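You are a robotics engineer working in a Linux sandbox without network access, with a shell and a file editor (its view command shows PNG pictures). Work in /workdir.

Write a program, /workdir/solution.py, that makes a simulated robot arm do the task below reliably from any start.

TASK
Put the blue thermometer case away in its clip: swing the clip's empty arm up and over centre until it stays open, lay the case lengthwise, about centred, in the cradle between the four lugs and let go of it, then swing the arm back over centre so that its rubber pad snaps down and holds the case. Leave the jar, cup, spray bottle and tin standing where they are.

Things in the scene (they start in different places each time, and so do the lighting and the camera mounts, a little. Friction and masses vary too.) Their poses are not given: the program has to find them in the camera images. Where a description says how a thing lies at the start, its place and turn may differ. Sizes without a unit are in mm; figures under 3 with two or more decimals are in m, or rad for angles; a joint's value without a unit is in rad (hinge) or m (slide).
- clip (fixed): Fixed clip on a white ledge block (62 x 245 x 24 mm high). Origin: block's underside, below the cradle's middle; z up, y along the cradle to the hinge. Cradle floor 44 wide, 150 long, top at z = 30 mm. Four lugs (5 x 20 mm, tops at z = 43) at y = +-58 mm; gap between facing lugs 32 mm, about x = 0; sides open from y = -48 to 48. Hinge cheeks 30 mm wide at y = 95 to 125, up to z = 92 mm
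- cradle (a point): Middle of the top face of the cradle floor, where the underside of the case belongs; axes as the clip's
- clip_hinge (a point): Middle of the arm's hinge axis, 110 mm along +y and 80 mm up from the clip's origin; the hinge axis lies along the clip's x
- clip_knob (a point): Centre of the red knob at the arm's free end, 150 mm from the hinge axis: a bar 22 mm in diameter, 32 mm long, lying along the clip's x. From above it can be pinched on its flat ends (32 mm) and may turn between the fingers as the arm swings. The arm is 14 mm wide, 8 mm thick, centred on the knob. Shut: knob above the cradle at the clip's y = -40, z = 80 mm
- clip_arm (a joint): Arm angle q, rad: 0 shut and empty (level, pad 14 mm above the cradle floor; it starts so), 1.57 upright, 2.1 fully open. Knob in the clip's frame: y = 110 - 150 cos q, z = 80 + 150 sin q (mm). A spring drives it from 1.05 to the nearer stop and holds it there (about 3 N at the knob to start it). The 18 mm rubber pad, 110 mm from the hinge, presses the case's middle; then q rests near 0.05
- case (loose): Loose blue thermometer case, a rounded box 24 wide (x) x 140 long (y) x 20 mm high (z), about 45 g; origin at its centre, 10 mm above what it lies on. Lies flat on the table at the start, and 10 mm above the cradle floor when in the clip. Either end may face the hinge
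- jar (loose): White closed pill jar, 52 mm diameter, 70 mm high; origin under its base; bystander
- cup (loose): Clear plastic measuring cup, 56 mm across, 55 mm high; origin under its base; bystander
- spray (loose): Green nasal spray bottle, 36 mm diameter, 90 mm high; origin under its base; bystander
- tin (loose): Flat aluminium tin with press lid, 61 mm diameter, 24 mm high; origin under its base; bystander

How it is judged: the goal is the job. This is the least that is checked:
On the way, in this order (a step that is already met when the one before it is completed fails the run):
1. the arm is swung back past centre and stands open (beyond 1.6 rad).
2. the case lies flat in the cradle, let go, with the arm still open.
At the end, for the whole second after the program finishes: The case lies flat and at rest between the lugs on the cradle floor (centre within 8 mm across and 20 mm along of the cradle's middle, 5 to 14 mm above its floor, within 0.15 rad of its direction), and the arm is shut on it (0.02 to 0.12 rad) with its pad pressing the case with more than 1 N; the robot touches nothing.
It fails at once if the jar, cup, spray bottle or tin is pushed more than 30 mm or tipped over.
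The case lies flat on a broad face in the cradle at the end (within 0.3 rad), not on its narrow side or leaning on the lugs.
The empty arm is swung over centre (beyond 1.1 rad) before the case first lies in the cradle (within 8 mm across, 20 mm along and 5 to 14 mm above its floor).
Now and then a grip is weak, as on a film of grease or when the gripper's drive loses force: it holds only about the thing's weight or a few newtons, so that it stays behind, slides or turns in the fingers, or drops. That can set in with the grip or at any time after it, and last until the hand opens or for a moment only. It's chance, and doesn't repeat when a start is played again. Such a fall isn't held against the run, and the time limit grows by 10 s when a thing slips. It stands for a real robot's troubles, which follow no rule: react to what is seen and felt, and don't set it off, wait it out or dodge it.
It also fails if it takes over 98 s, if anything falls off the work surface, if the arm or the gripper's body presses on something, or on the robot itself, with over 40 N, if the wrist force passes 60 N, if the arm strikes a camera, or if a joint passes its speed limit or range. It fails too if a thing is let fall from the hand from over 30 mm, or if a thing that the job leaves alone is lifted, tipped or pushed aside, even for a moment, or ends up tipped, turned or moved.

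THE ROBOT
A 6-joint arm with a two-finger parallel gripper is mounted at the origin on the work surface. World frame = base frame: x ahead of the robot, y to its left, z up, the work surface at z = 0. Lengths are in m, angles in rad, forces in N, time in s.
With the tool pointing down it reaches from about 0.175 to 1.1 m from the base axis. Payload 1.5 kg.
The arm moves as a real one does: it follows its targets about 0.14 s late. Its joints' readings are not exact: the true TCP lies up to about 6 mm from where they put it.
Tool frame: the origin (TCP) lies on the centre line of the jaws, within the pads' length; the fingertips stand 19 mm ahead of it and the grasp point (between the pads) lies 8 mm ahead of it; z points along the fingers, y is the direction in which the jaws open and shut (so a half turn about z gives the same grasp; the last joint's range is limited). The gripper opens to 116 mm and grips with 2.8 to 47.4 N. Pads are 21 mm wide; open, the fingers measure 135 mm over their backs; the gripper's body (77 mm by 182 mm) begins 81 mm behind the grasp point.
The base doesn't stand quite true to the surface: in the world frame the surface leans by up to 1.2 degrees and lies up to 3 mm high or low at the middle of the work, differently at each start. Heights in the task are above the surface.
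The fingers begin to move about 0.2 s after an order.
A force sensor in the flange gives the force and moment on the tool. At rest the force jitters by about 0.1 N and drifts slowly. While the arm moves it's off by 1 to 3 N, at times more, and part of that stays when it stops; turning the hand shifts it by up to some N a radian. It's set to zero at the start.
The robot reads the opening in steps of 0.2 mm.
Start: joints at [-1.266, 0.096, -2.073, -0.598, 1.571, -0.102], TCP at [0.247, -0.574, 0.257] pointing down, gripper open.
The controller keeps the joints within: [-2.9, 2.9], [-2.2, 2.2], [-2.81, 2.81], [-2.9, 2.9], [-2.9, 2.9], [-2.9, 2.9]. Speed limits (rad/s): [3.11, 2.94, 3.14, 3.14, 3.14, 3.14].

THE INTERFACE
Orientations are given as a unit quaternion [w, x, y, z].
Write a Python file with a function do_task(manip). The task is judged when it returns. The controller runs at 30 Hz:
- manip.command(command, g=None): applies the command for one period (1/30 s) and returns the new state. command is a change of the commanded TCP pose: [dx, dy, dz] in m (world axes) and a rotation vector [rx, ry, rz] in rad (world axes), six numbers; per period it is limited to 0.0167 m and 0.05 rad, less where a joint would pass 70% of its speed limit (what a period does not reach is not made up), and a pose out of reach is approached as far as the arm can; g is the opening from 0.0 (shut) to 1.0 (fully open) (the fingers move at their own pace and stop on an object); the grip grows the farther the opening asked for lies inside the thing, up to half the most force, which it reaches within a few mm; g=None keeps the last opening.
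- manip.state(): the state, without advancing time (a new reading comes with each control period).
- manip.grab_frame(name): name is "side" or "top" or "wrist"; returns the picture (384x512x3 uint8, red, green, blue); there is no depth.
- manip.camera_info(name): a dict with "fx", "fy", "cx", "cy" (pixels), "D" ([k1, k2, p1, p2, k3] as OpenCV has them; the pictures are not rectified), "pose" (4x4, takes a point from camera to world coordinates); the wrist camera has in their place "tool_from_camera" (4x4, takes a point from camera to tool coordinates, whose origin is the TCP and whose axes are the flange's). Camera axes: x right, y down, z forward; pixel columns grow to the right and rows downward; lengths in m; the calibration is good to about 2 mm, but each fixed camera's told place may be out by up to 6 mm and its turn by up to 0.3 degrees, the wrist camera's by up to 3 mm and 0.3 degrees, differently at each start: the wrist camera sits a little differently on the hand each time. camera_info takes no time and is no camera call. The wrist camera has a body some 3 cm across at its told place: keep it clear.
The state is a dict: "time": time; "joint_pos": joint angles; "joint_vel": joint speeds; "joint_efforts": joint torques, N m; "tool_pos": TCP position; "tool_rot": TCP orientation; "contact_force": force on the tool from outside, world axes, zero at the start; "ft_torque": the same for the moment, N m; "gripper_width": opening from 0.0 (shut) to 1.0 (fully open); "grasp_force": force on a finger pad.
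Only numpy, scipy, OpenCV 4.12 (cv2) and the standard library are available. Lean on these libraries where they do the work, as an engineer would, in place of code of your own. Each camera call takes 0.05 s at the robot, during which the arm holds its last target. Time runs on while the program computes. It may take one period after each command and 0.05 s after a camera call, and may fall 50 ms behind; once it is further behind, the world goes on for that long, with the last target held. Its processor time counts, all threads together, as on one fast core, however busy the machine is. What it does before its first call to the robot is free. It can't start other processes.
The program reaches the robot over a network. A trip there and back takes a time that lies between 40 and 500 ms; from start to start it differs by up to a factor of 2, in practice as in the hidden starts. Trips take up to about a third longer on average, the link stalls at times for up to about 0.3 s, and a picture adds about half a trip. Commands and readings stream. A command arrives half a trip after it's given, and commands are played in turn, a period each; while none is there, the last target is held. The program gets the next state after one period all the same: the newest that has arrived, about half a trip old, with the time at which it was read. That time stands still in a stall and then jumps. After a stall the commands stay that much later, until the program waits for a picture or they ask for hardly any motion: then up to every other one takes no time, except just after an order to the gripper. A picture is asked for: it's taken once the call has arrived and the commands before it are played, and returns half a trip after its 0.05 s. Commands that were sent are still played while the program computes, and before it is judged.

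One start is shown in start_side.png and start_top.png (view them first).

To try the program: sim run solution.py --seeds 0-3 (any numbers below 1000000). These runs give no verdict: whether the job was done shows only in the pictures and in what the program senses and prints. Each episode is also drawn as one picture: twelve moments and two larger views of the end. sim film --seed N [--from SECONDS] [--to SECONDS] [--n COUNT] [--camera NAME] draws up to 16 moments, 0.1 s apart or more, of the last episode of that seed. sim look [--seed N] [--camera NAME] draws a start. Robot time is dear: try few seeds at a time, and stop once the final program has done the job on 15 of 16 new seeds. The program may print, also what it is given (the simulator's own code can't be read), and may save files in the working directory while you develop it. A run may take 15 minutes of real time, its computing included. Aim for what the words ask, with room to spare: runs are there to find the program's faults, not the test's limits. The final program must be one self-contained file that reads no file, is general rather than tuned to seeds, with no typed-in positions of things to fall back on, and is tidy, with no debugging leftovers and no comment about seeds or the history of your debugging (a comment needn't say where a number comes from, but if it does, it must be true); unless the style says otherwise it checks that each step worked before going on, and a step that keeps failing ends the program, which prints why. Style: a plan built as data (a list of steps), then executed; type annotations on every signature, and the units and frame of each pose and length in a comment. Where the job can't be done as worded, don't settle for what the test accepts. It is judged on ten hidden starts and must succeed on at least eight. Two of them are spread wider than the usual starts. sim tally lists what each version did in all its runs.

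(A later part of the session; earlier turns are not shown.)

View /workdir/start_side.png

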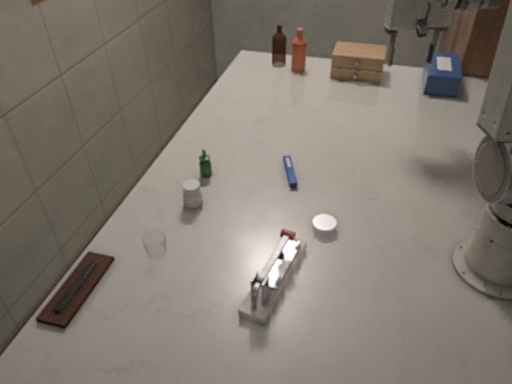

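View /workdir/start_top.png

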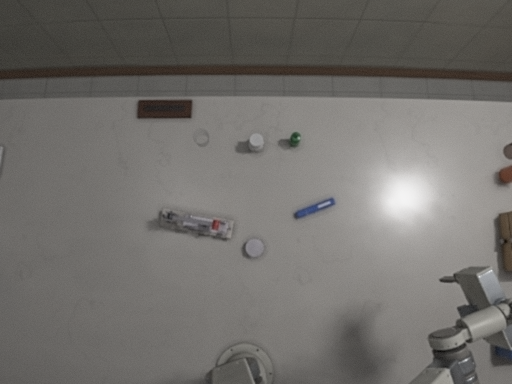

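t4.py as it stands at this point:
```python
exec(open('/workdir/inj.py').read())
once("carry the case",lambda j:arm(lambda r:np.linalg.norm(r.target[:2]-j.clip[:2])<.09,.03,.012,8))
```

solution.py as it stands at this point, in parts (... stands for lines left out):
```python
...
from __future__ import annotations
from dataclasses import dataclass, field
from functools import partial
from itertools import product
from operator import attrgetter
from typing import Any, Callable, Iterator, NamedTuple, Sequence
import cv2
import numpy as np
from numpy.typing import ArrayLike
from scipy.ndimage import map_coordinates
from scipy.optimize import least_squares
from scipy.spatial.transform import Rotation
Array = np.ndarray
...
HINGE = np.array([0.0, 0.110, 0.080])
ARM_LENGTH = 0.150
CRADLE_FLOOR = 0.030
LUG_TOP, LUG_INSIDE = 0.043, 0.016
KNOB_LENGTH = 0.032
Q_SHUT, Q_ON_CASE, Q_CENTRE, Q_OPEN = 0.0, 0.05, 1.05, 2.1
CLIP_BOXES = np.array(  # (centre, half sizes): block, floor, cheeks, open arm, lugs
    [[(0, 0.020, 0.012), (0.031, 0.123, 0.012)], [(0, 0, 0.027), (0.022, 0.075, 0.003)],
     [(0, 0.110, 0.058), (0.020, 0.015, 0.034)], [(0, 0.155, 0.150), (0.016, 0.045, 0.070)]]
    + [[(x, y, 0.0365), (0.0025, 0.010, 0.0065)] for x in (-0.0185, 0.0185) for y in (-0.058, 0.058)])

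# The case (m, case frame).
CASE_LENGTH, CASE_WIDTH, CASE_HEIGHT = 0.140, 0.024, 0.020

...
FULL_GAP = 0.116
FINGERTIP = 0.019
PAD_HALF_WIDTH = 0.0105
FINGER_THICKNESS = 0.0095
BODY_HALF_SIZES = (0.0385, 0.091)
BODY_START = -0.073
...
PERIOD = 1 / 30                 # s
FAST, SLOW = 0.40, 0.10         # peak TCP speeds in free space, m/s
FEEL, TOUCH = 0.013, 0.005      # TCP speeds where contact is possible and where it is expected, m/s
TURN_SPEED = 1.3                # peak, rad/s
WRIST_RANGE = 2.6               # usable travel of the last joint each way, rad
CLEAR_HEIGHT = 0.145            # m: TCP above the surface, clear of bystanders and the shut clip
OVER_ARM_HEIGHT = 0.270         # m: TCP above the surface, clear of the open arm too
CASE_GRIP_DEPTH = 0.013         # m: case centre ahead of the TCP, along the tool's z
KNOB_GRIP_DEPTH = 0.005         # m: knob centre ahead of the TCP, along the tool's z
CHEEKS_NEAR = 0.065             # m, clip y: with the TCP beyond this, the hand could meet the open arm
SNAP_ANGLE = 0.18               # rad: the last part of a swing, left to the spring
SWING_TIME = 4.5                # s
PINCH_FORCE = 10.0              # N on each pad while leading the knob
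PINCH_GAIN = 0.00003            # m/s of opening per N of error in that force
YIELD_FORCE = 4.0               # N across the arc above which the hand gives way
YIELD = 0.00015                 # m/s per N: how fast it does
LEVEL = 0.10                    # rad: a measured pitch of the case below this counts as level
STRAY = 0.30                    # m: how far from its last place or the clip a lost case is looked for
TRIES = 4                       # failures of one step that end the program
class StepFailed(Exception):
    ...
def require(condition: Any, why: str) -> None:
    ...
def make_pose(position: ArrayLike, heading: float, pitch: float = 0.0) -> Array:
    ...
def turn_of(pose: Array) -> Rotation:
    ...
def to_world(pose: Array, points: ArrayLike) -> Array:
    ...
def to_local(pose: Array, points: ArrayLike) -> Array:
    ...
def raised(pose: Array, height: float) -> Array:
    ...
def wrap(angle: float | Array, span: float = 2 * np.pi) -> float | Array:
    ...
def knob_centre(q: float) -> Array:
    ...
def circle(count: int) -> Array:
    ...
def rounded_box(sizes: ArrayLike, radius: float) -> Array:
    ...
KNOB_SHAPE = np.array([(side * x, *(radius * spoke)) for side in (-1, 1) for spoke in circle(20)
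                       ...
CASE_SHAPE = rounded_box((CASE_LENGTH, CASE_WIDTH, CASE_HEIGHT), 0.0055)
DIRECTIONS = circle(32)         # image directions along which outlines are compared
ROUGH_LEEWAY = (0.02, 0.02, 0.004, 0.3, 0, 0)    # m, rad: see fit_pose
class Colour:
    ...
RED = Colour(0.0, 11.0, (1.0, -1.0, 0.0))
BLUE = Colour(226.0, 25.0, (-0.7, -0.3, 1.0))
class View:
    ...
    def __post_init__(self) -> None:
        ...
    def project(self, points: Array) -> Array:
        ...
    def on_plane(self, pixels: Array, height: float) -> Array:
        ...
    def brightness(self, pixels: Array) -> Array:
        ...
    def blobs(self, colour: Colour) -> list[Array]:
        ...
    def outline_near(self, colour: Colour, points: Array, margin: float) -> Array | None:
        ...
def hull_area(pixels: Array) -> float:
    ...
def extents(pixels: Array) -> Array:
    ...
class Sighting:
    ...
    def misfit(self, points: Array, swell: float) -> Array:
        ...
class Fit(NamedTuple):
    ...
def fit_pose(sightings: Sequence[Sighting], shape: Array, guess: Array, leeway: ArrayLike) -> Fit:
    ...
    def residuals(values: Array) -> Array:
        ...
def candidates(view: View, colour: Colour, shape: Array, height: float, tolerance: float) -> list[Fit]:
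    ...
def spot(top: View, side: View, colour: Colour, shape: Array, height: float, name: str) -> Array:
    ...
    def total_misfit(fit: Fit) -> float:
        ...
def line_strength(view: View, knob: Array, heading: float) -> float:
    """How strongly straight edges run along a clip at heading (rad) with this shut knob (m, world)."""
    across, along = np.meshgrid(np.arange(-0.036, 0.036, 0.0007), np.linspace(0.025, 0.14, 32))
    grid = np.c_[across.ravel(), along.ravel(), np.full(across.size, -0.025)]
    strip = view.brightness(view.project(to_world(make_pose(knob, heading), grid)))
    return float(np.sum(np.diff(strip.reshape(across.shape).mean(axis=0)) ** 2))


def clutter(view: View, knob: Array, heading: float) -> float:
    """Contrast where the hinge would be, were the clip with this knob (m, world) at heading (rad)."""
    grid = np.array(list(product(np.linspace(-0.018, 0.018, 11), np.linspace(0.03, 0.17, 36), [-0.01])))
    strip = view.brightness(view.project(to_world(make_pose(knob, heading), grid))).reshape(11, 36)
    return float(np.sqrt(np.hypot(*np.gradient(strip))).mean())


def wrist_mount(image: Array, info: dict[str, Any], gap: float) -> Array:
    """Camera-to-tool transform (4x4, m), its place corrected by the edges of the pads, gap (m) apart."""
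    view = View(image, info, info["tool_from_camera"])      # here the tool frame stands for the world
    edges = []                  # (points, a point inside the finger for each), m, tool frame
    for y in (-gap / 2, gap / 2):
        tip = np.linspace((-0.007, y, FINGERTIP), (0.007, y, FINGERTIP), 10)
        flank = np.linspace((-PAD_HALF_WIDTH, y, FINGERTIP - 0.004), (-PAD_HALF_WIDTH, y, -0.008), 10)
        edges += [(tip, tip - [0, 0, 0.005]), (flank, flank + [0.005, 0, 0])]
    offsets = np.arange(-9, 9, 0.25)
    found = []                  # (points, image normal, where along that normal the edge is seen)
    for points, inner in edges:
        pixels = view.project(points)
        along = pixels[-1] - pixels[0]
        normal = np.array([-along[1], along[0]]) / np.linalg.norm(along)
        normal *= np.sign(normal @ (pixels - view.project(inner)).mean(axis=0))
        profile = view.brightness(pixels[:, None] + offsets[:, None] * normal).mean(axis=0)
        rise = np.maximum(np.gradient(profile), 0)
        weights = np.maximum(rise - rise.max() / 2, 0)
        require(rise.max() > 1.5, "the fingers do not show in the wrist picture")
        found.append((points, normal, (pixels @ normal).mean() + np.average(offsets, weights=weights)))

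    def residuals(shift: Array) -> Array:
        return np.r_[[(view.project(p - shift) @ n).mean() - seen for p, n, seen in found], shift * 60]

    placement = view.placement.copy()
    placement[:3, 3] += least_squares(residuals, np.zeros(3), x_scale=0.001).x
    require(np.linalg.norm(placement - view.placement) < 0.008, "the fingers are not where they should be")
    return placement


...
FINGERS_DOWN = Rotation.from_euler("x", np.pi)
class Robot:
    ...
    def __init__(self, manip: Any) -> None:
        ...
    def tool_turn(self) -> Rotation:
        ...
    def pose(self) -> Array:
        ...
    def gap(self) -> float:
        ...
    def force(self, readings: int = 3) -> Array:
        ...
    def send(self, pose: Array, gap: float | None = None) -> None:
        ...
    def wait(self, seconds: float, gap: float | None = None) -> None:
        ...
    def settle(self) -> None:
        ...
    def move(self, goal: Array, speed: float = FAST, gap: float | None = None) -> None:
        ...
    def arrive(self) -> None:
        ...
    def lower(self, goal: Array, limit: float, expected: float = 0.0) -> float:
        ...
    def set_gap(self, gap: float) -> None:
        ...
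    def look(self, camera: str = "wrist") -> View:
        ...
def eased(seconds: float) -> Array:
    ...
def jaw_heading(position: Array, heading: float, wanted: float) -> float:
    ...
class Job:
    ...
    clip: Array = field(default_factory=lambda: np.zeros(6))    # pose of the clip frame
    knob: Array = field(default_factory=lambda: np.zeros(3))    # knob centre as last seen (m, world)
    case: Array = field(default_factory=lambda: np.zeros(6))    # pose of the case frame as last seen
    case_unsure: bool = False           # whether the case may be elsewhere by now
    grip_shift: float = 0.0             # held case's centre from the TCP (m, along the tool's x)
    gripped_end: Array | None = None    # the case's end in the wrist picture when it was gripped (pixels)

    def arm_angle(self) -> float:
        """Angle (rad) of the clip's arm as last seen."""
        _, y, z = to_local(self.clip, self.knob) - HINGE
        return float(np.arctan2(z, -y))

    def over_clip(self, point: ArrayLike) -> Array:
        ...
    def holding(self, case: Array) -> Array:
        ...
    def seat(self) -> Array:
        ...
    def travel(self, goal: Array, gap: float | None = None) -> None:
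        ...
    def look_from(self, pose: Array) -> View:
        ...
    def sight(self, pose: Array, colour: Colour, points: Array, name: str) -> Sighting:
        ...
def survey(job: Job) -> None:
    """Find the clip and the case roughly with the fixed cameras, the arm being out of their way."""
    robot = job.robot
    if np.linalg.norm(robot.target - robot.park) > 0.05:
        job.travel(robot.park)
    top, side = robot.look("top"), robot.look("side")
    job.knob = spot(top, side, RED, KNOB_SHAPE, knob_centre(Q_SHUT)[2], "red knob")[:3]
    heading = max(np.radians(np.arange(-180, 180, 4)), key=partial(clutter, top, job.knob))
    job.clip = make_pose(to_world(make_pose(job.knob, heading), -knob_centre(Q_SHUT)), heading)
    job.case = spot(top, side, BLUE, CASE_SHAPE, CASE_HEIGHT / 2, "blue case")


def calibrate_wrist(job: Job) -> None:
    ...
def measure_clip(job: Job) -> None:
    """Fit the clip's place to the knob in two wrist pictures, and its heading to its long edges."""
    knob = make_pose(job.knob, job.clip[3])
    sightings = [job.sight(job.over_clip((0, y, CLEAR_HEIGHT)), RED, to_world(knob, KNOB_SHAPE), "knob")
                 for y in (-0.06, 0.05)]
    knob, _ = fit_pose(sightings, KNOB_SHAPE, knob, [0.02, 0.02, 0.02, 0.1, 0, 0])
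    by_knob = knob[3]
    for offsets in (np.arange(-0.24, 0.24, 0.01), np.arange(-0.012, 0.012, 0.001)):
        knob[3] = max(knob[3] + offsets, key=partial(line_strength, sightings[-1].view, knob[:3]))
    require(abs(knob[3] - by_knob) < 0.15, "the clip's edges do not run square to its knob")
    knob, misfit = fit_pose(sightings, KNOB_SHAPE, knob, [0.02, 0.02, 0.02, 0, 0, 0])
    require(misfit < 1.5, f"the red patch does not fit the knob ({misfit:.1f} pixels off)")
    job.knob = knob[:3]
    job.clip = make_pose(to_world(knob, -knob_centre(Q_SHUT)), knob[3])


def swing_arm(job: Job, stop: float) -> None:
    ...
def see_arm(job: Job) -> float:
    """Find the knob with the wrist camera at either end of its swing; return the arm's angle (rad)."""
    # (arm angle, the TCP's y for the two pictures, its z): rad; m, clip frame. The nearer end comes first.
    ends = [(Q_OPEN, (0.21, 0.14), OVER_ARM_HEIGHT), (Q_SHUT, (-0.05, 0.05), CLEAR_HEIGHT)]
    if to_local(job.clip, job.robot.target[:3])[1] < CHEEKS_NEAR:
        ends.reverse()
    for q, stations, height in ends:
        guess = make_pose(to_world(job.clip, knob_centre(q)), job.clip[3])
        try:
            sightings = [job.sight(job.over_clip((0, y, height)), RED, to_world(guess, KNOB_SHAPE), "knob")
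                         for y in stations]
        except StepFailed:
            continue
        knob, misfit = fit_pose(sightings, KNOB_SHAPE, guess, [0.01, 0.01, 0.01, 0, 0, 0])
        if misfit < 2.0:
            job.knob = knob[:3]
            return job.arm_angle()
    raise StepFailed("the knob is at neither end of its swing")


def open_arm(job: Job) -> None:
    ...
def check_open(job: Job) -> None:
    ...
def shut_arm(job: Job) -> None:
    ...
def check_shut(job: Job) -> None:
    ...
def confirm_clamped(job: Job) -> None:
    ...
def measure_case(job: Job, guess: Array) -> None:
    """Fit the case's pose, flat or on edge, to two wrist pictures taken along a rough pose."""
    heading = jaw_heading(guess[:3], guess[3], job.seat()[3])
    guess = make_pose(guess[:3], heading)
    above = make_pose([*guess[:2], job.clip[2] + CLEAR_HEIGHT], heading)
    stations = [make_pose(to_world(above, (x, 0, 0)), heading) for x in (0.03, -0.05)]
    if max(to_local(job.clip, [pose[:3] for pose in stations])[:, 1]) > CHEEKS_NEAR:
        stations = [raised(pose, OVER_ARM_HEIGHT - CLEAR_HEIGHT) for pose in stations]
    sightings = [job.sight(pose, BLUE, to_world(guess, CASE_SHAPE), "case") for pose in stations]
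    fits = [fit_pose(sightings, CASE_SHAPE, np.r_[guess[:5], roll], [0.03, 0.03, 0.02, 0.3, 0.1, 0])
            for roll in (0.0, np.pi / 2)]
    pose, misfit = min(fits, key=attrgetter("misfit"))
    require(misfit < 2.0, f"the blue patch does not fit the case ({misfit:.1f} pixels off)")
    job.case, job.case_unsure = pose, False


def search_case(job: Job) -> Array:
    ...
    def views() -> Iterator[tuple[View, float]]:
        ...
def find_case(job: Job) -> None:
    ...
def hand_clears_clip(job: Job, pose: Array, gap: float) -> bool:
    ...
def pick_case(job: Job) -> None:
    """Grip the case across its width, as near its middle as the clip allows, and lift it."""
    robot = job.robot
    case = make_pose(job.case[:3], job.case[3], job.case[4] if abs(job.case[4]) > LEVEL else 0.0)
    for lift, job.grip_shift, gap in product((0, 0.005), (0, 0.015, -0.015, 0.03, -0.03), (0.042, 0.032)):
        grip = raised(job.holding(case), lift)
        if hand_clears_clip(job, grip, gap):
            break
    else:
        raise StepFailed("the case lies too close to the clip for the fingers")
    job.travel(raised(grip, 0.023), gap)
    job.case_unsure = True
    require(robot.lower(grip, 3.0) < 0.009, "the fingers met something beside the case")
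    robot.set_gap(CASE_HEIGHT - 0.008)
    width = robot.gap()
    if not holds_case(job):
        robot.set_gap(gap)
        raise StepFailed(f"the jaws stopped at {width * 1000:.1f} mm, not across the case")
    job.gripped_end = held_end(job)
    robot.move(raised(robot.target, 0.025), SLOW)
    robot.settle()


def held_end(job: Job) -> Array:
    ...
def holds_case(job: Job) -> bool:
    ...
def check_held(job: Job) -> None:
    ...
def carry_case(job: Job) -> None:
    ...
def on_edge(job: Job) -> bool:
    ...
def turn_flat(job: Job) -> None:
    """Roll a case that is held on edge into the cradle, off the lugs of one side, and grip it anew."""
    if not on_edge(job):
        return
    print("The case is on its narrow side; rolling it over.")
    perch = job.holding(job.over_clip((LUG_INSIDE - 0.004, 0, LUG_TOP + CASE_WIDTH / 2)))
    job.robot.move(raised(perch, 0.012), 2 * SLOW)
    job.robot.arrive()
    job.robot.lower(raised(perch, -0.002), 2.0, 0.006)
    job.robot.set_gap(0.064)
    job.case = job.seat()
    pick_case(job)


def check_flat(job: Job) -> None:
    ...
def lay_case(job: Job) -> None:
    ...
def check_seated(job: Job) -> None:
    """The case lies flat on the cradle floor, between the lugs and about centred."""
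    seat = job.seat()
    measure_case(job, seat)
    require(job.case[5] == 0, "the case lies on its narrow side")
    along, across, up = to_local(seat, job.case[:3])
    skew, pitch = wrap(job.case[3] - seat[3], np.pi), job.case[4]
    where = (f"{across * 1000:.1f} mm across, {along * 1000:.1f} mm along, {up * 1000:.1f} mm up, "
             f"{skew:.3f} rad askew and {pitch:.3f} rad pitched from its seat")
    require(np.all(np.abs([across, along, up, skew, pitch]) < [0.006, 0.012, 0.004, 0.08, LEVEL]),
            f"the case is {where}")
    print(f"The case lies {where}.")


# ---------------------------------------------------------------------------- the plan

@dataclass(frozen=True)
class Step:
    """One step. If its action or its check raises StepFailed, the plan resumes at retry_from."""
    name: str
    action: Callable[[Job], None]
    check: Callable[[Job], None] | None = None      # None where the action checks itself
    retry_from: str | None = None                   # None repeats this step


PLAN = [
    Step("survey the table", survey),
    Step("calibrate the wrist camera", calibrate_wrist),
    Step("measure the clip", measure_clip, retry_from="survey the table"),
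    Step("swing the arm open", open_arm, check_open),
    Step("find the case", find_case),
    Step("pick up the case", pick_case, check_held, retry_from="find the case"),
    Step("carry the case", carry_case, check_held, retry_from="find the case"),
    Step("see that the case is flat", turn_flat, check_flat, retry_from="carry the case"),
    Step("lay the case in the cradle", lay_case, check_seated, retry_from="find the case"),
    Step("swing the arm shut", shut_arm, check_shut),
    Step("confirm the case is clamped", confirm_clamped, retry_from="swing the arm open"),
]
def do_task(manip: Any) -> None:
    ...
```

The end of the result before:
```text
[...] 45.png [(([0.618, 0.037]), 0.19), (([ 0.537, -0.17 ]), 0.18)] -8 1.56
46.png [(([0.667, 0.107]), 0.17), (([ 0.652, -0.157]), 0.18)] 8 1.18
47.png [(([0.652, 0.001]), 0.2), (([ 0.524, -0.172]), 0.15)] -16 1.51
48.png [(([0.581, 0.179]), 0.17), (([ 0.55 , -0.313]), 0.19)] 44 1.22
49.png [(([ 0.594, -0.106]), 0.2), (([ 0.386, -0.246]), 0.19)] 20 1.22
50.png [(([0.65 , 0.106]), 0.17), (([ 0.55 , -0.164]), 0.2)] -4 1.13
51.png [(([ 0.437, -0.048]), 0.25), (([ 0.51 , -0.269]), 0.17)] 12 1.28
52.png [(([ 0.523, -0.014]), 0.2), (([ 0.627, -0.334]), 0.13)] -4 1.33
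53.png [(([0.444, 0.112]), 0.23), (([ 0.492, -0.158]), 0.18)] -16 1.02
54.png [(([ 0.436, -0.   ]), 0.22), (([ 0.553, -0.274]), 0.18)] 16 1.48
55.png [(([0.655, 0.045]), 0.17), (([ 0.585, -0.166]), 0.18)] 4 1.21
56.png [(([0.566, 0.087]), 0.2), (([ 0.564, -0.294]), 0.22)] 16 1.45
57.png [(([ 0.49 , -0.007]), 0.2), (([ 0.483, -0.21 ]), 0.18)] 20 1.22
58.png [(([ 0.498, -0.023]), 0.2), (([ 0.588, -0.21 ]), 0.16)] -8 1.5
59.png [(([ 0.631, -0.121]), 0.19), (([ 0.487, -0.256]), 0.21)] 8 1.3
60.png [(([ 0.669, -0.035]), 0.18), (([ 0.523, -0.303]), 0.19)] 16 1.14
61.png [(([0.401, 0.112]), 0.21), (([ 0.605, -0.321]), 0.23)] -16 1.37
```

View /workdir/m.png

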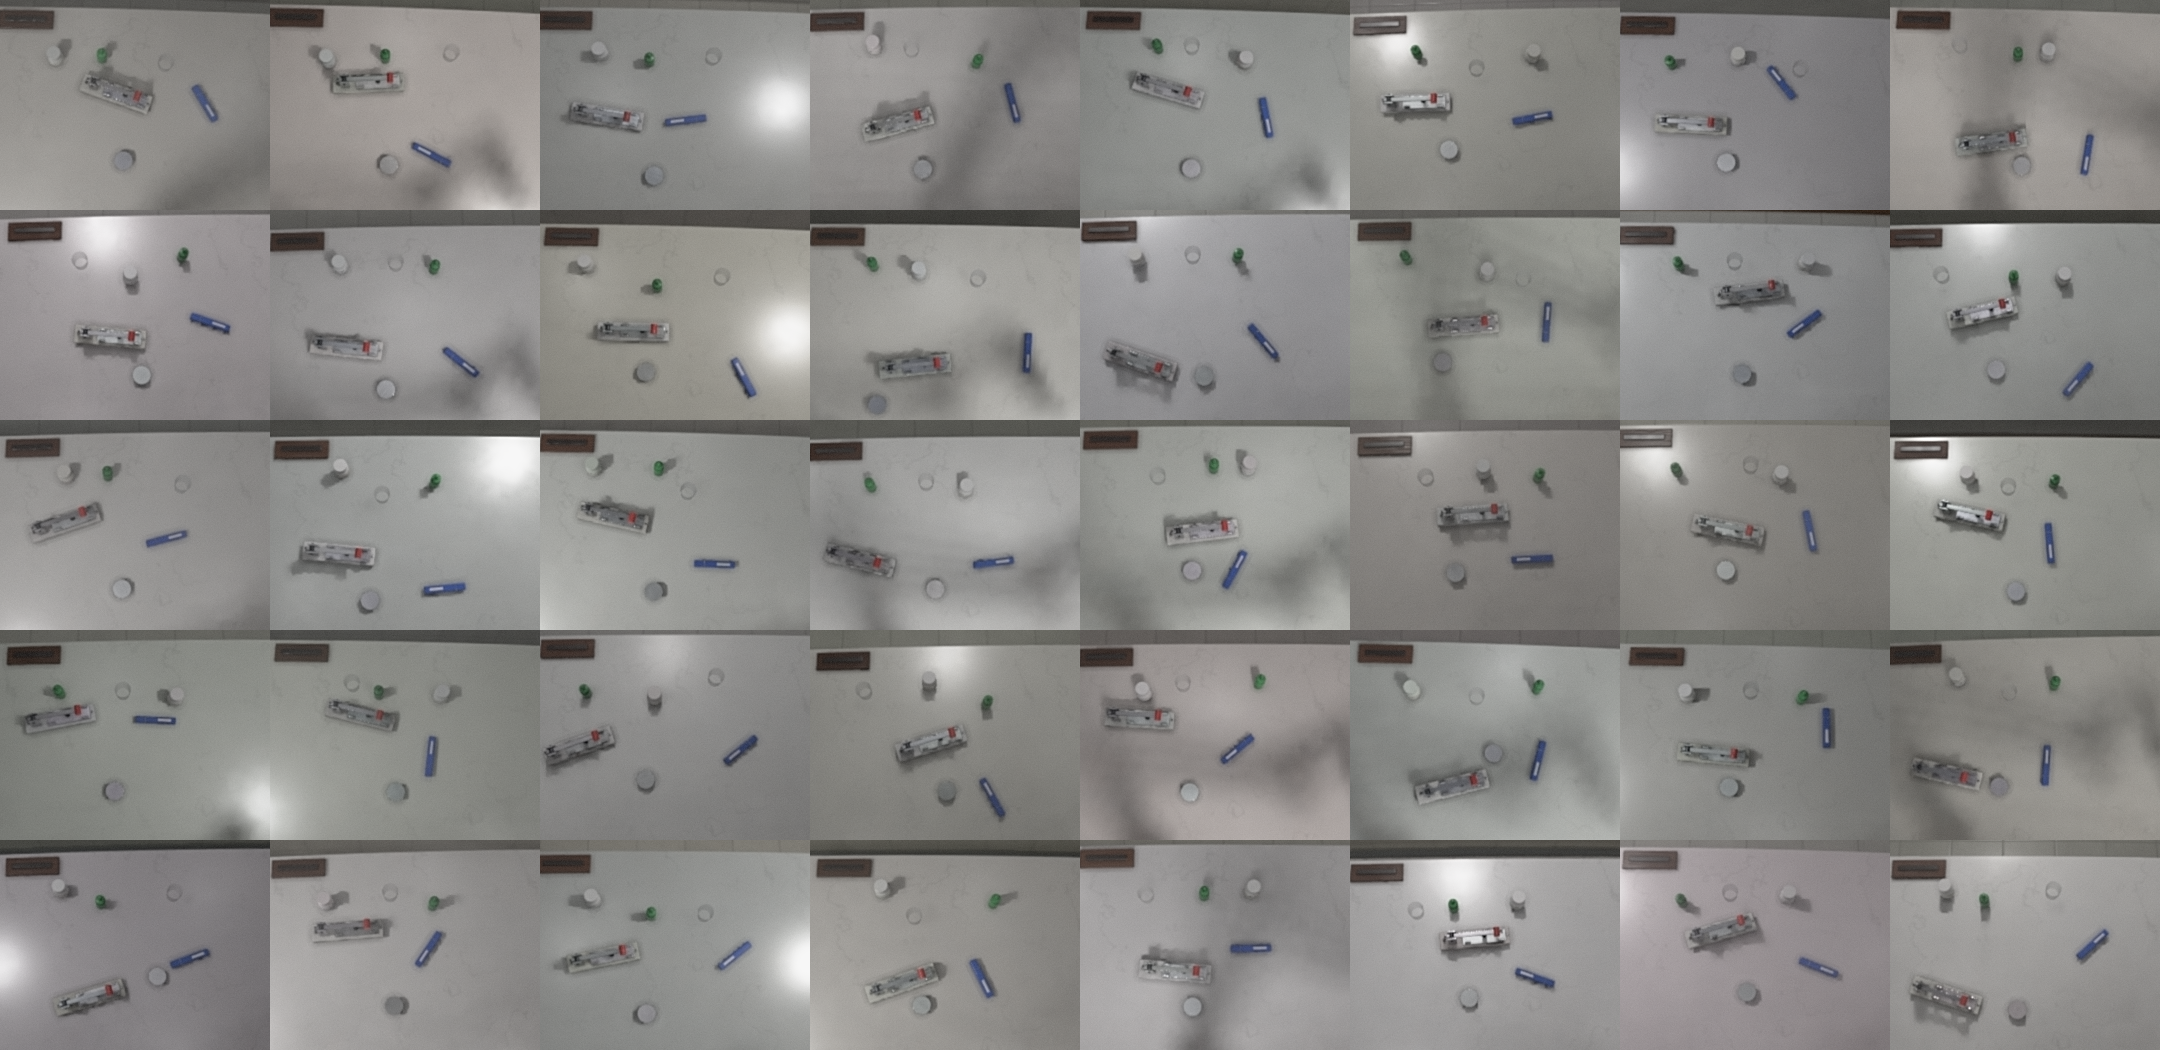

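```bash
cd /workdir; cat > off7.py <<'E'
import pickle,glob,cv2,numpy as np,solution as S,re
I=pickle.load(open('data/p0_5600.pkl','rb'))['info']['top']
fs=sorted(glob.glob('pics/look_*.png'),key=lambda f:int(re.findall(r'\d+',f)[0])); fs=fs[9:]
for f in fs:
    im=cv2.imread(f); v=S.View(im[...,::-1].copy(),I,I['pose'])
    k=S.candidates(v,S.RED,S.KNOB_SHAPE,.08,1.5)[0].pose
    H=np.radians(np.arange(-180,180,2)); c=np.array([S.clutter(v,k[:3],h) for h in H]); l=np.array([S.line_strength(v,k[:3],h) for h in H])
    o=[]
    for sc in (c,l,l*c*c):
        h=H[sc.argmax()]; o.append((round(np.degrees(h)),round(float(sc.max()/sc[abs(S.wrap(H-h))>.35].max()),1)))
    print(f[10:],round(np.degrees(S.wrap(k[3],np.pi))),o)
E
python3 off7.py
```

```text
10.png -19 [(-18, 1.2), (-18, 2.1), (-18, 4.1)]
11.png 17 [(14, 1.1), (18, 1.7), (18, 3.0)]
12.png -16 [(-12, 1.2), (-14, 3.0), (-14, 9.2)]
13.png 2 [(2, 1.1), (4, 2.4), (2, 3.6)]
14.png -15 [(-14, 1.2), (-16, 2.4), (-14, 4.1)]
15.png -11 [(-6, 1.2), (-6, 3.2), (-6, 6.4)]
16.png -5 [(-8, 1.1), (0, 5.6), (0, 10.1)]
17.png -15 [(-12, 1.1), (-12, 2.8), (-12, 3.7)]
18.png 8 [(12, 1.2), (10, 1.5), (10, 2.4)]
19.png 7 [(8, 1.2), (10, 3.6), (8, 5.1)]
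20.png -14 [(-10, 1.1), (-10, 3.3), (-10, 6.5)]
21.png -17 [(-18, 1.1), (-18, 2.3), (-18, 3.2)]
22.png -18 [(-20, 1.0), (-18, 2.1), (-18, 2.3)]
23.png 1 [(0, 1.3), (2, 3.6), (2, 7.2)]
24.png -12 [(-8, 1.1), (0, 2.8), (0, 4.5)]
25.png 16 [(16, 1.2), (18, 3.2), (18, 6.6)]
26.png -16 [(-2, 1.1), (-18, 2.1), (-18, 3.7)]
27.png -1 [(6, 1.2), (2, 3.7), (4, 6.6)]
28.png -2 [(2, 1.4), (0, 6.5), (0, 14.8)]
29.png 7 [(6, 1.2), (0, 3.9), (0, 4.7)]
30.png -5 [(-2, 1.1), (-4, 3.3), (-4, 4.0)]
31.png -4 [(-2, 1.2), (-8, 4.5), (-6, 6.5)]
32.png -2 [(-2, 1.0), (2, 4.6), (0, 7.6)]
33.png 6 [(4, 1.2), (6, 2.2), (6, 2.9)]
34.png -17 [(-20, 1.2), (-18, 4.2), (-18, 6.9)]
35.png 3 [(4, 1.2), (4, 3.1), (4, 4.4)]
36.png 7 [(28, 1.0), (6, 3.0), (6, 3.5)]
37.png 16 [(26, 1.2), (16, 2.1), (14, 2.7)]
38.png 18 [(16, 1.2), (20, 3.5), (18, 6.2)]
39.png -5 [(-4, 1.2), (-4, 3.4), (-4, 4.6)]
40.png -14 [(-16, 1.1), (-12, 2.0), (-12, 3.3)]
41.png -14 [(-14, 1.2), (-14, 1.1), (-14, 1.7)]
42.png 5 [(4, 1.1), (2, 2.5), (4, 3.6)]
43.png 4 [(4, 1.1), (2, 2.0), (2, 4.0)]
44.png -9 [(-2, 1.3), (-12, 3.3), (-10, 4.1)]
45.png -13 [(-8, 1.3), (-12, 4.3), (-12, 6.1)]
46.png 6 [(8, 1.1), (10, 1.3), (8, 2.8)]
47.png -13 [(-16, 1.3), (-14, 6.7), (-14, 11.1)]
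48.png 18 [(44, 1.0), (20, 2.7), (20, 2.5)]
49.png 15 [(18, 1.1), (16, 2.9), (18, 3.4)]
50.png -4 [(-2, 1.1), (-4, 1.5), (-4, 3.0)]
51.png 14 [(22, 1.2), (14, 5.3), (14, 10.4)]
52.png -5 [(-4, 1.3), (-4, 5.9), (-4, 11.5)]
53.png -14 [(-18, 1.0), (-12, 2.5), (-12, 3.1)]
54.png 16 [(22, 1.4), (26, 1.6), (16, 5.5)]
55.png 5 [(2, 1.1), (4, 4.2), (4, 4.7)]
56.png 9 [(16, 1.3), (12, 3.7), (12, 5.6)]
57.png 19 [(20, 1.2), (20, 3.0), (20, 4.8)]
58.png -4 [(-8, 1.3), (-12, 4.4), (-8, 6.3)]
59.png 5 [(10, 1.2), (6, 4.5), (6, 6.3)]
60.png 17 [(16, 1.0), (16, 3.7), (16, 3.9)]
61.png -17 [(-18, 1.2), (-16, 4.5), (-16, 9.0)]
```

```bash
cd /workdir; cat > off7.py <<'E'
import pickle,glob,cv2,numpy as np,solution as S,re
I=pickle.load(open('data/p0_5600.pkl','rb'))['info']['top']
fs=sorted(glob.glob('pics/look_*.png'),key=lambda f:int(re.findall(r'\d+',f)[0])); fs=fs[9:]; o=[]
for f in fs:
    im=cv2.imread(f); v=S.View(im[...,::-1].copy(),I,I['pose'])
    k=S.candidates(v,S.RED,S.KNOB_SHAPE,.08,1.5)[0].pose; a=S.wrap(k[3],np.pi)
    r=[[max(fn(v,k[:3],a+t+d) for d in np.arange(-.15,.16,.03)) for t in (0,np.pi)] for fn in (S.line_strength,S.clutter)]
    o.append([x[0]/x[1] for x in r])
o=np.array(o); print(np.sort(o,0)[:6], np.sort(o[:,0]*o[:,1]**2)[:5])
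E
python3 off7.py
```

```text
[[3.79481245 1.06576113]
 [4.02819093 1.11762519]
 [4.25728903 1.15685326]
 [4.39142651 1.23183403]
 [4.61439174 1.36928724]
 [4.71469084 1.42242037]] [ 4.83562804  5.7583056   6.71511517  9.54673219 10.55777644]
```

```bash
cd /workdir; python3 - <<'E'
s=open('solution.py').read()
def rep(a,b,n=1):
    global s
    assert s.count(a)==n,(a,s.count(a)); s=s.replace(a,b)
def block(a,b,new):
    global s
    i=s.index(a); j=s.index(b,i); s=s[:i]+new+s[j:]
block("def clutter(","def wrist_mount","")
block("    job.knob = spot(","    job.case = spot(",'''    knob = spot(top, side, RED, KNOB_SHAPE, knob_centre(Q_SHUT)[2], "red knob")
    # The knob gives the heading but for a half turn; the clip's long edges show where the hinge is.
    headings = np.add.outer([knob[3], knob[3] + np.pi], np.linspace(-0.15, 0.15, 11))
    strengths = [max(map(partial(line_strength, top, knob[:3]), row)) for row in headings]
    knob[3] += np.pi * np.argmax(strengths)
    job.place_clip(knob)
''')
rep('''    job.knob = knob[:3]
    job.clip = make_pose(to_world(knob, -knob_centre(Q_SHUT)), knob[3])
''','''    job.place_clip(knob)
''')
rep("    def arm_angle(self)",'''    def place_clip(self, knob: Array) -> None:
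        """Set the clip's pose from that of its shut knob."""
        self.knob = knob[:3]
        self.clip = make_pose(to_world(knob, -knob_centre(Q_SHUT)), knob[3])

    def arm_angle(self)''')
rep("[0.02, 0.02, 0.02, 0.1, 0, 0])\n    by_knob","[0.02, 0.02, 0.02, 0.3, 0, 0])\n    by_knob")
rep("np.arange(-0.24, 0.24, 0.01)","np.arange(-0.2, 0.2, 0.01)")
rep("(0, 0.020, 0.012)","(0, 0.0345, 0.012)")
rep("CASE_GRIP_DEPTH = 0.013 ","CASE_GRIP_DEPTH = 0.0145")
block("    fits = [fit_pose(sightings, CASE_SHAPE","    require(misfit < 2.0, f\"the blue",'''    flat, edge = (fit_pose(sightings, CASE_SHAPE, np.r_[guess[:5], roll], [0.03, 0.03, 0.02, 0.3, 0.1, 0])
                  for roll in (0.0, np.pi / 2))
    pose, misfit = edge if edge.misfit < flat.misfit - 0.1 else flat
''')
rep("    job.robot.set_gap(0.064)\n","    job.robot.set_gap(0.054)\n    job.robot.move(job.holding(job.over_clip((0.003, 0, LUG_TOP + CASE_WIDTH / 2))), SLOW)\n")
rep("product((0, 0.005), (0,","product((0, 0.004), (0,")
rep("robot.lower(grip, 3.0) < 0.009","robot.lower(grip, 3.0) < 0.007")
open('solution.py','w').write(s)
E
cat > t5.py <<'E'
exec(open('/workdir/inj.py').read())
# case gripped off-centre, then a momentary loosening so that it turns in the fingers
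def off(job): job.case[:3]=S.to_world(job.case,(.02,0,0))
once("pick up the case",off)
def loosen(job):
    r=job.robot; h=r.target; r.move(S.raised(h,-.017),.05); r.settle(); r.set_gap(.012)
    r.move(S.make_pose(r.target[:3],h[3],.5)); r.settle()
once("carry the case",loosen)
E
for t in "t2.py --seeds 7" "t4.py --seeds 9" "t5.py --seeds 13"; do sim run $t | grep -v -e fit; done
```

```text
seed 7: ran (70.37 s, 0.22 s of it while the program computed)
  peaks (forces smoothed over 0.04 s; joint_speed as a share of its limit): {'wrist_N': 16.29, 'joint_speed': 0.42}
  printed:
      0.3 s  done: survey the table
         mount [-0.0006  0.0003  0.0022]
         mount [-0.0007  0.0003  0.0022]
      1.7 s  done: calibrate the wrist camera
      6.1 s  done: measure the clip
       INJECT 11.225 [0.4934 0.1217 0.1758]
    Let go of the knob at about 0.96 rad: it slipped.
     15.3 s  failed: swing the arm open: the arm stands at -0.01 rad, not open
     26.8 s  done: swing the arm open
     31.5 s  done: find the case
         feel 0.0 [-0.0013  0.0005 -0.001 ]
     37.2 s  done: pick up the case
     39.9 s  done: carry the case
     39.9 s  done: see that the case is flat
         feel 0.006618580910305126 [-0.0016 -0.0005  0.0051]
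    The case lies -0.6 mm across, 0.8 mm along, -0.1 mm up, 0.005 rad askew and -0.004 rad pitched from its seat.
     48.3 s  done: lay the case in the cradle
       INJECT 53.7333 [0.5154 0.2428 0.2438]
    Let go of the knob at about 1.29 rad: it slipped.
     58.0 s  failed: swing the arm shut: the arm stands at 2.06 rad, still open
     69.0 s  done: swing the arm shut
    The arm rests on the case at 0.047 rad.
     69.0 s  done: confirm the case is clamped
seed 7 drawn, picture: /workdir/pics/film_22_7.png
1 run
seed 9: ran (92.01 s, 0.22 s of it while the program computed)
  peaks (forces smoothed over 0.04 s; joint_speed as a share of its limit): {'wrist_N': 28.11, 'joint_speed': 0.28}
  printed:
      0.2 s  done: survey the table
         mount [-0.0007 -0.0016  0.0017]
         mount [-0.0007 -0.0015  0.0017]
      1.5 s  done: calibrate the wrist camera
      5.5 s  done: measure the clip
     16.8 s  done: swing the arm open
     20.5 s  done: find the case
         feel 0.0 [-0.0027  0.0007 -0.0013]
     26.2 s  done: pick up the case
       INJECT 27.3667 [ 0.6076 -0.0993  0.1462]
     28.2 s  failed: carry the case: the case is no longer in the hand
     32.3 s  done: find the case
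         feel 0.0 [-0.0013  0.0006 -0.0007]
     38.1 s  failed: pick up the case: the case is no longer in the hand
     42.3 s  done: find the case
         feel 0.0 [-0.0002 -0.     -0.0015]
     48.0 s  failed: pick up the case: the case is no longer in the hand
     52.2 s  done: find the case
         feel 0.0 [-0.0003  0.0001 -0.0015]
     57.9 s  done: pick up the case
     59.7 s  done: carry the case
    The case is on its narrow side; rolling it over.
         feel 0.005727218028143713 [-0.0001  0.0007  0.0041]
         feel 0.0 [-0.0013  0.0003 -0.0012]
     70.7 s  done: see that the case is flat
         feel 0.0027264709955489765 [ 0.0006 -0.0002  0.0022]
    The case lies 0.7 mm across, 2.1 mm along, 0.4 mm up, -0.002 rad askew and -0.048 rad pitched from its seat.
     78.5 s  done: lay the case in the cradle
     90.6 s  done: swing the arm shut
    The arm rests on the case at 0.060 rad.
     90.6 s  done: confirm the case is clamped
seed 9 drawn, picture: /workdir/pics/film_23_9.png
1 run
seed 13: ran (74.38 s, 0.23 s of it while the program computed)
  peaks (forces smoothed over 0.04 s; joint_speed as a share of its limit): {'wrist_N': 15.45, 'joint_speed': 0.35}
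  printed:
      0.3 s  done: survey the table
         mount [-0.0006 -0.0019  0.0024]
         mount [-0.0006 -0.0019  0.0024]
      1.6 s  done: calibrate the wrist camera
      5.7 s  done: measure the clip
     17.8 s  done: swing the arm open
     22.1 s  done: find the case
         feel 0.0 [-0.0012  0.0005 -0.0006]
     28.2 s  done: pick up the case
     34.4 s  done: carry the case
     34.4 s  done: see that the case is flat
         feel 0.01773868168246464 [-0.0013  0.0002  0.0169]
     41.1 s  failed: lay the case in the cradle: the case is -2.0 mm across, -19.0 mm along, -0.8 mm up, -0.030 rad askew and -0.026 rad pitched from its seat
     43.7 s  done: find the case
         feel 0.0 [ 0.      0.0001 -0.0017]
     49.8 s  done: pick up the case
     51.2 s  done: carry the case
     51.2 s  done: see that the case is flat
         feel 0.00408513436659728 [-0.0022  0.0003 -0.0009]
    The case lies -2.4 mm across, -1.3 mm along, -0.7 mm up, 0.002 rad askew and 0.004 rad pitched from its seat.
     60.5 s  done: lay the case in the cradle
     72.9 s  done: swing the arm shut
    The arm rests on the case at 0.058 rad.
     72.9 s  done: confirm the case is clamped
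seed 13 drawn, picture: /workdir/pics/film_24_13.png
1 run
```

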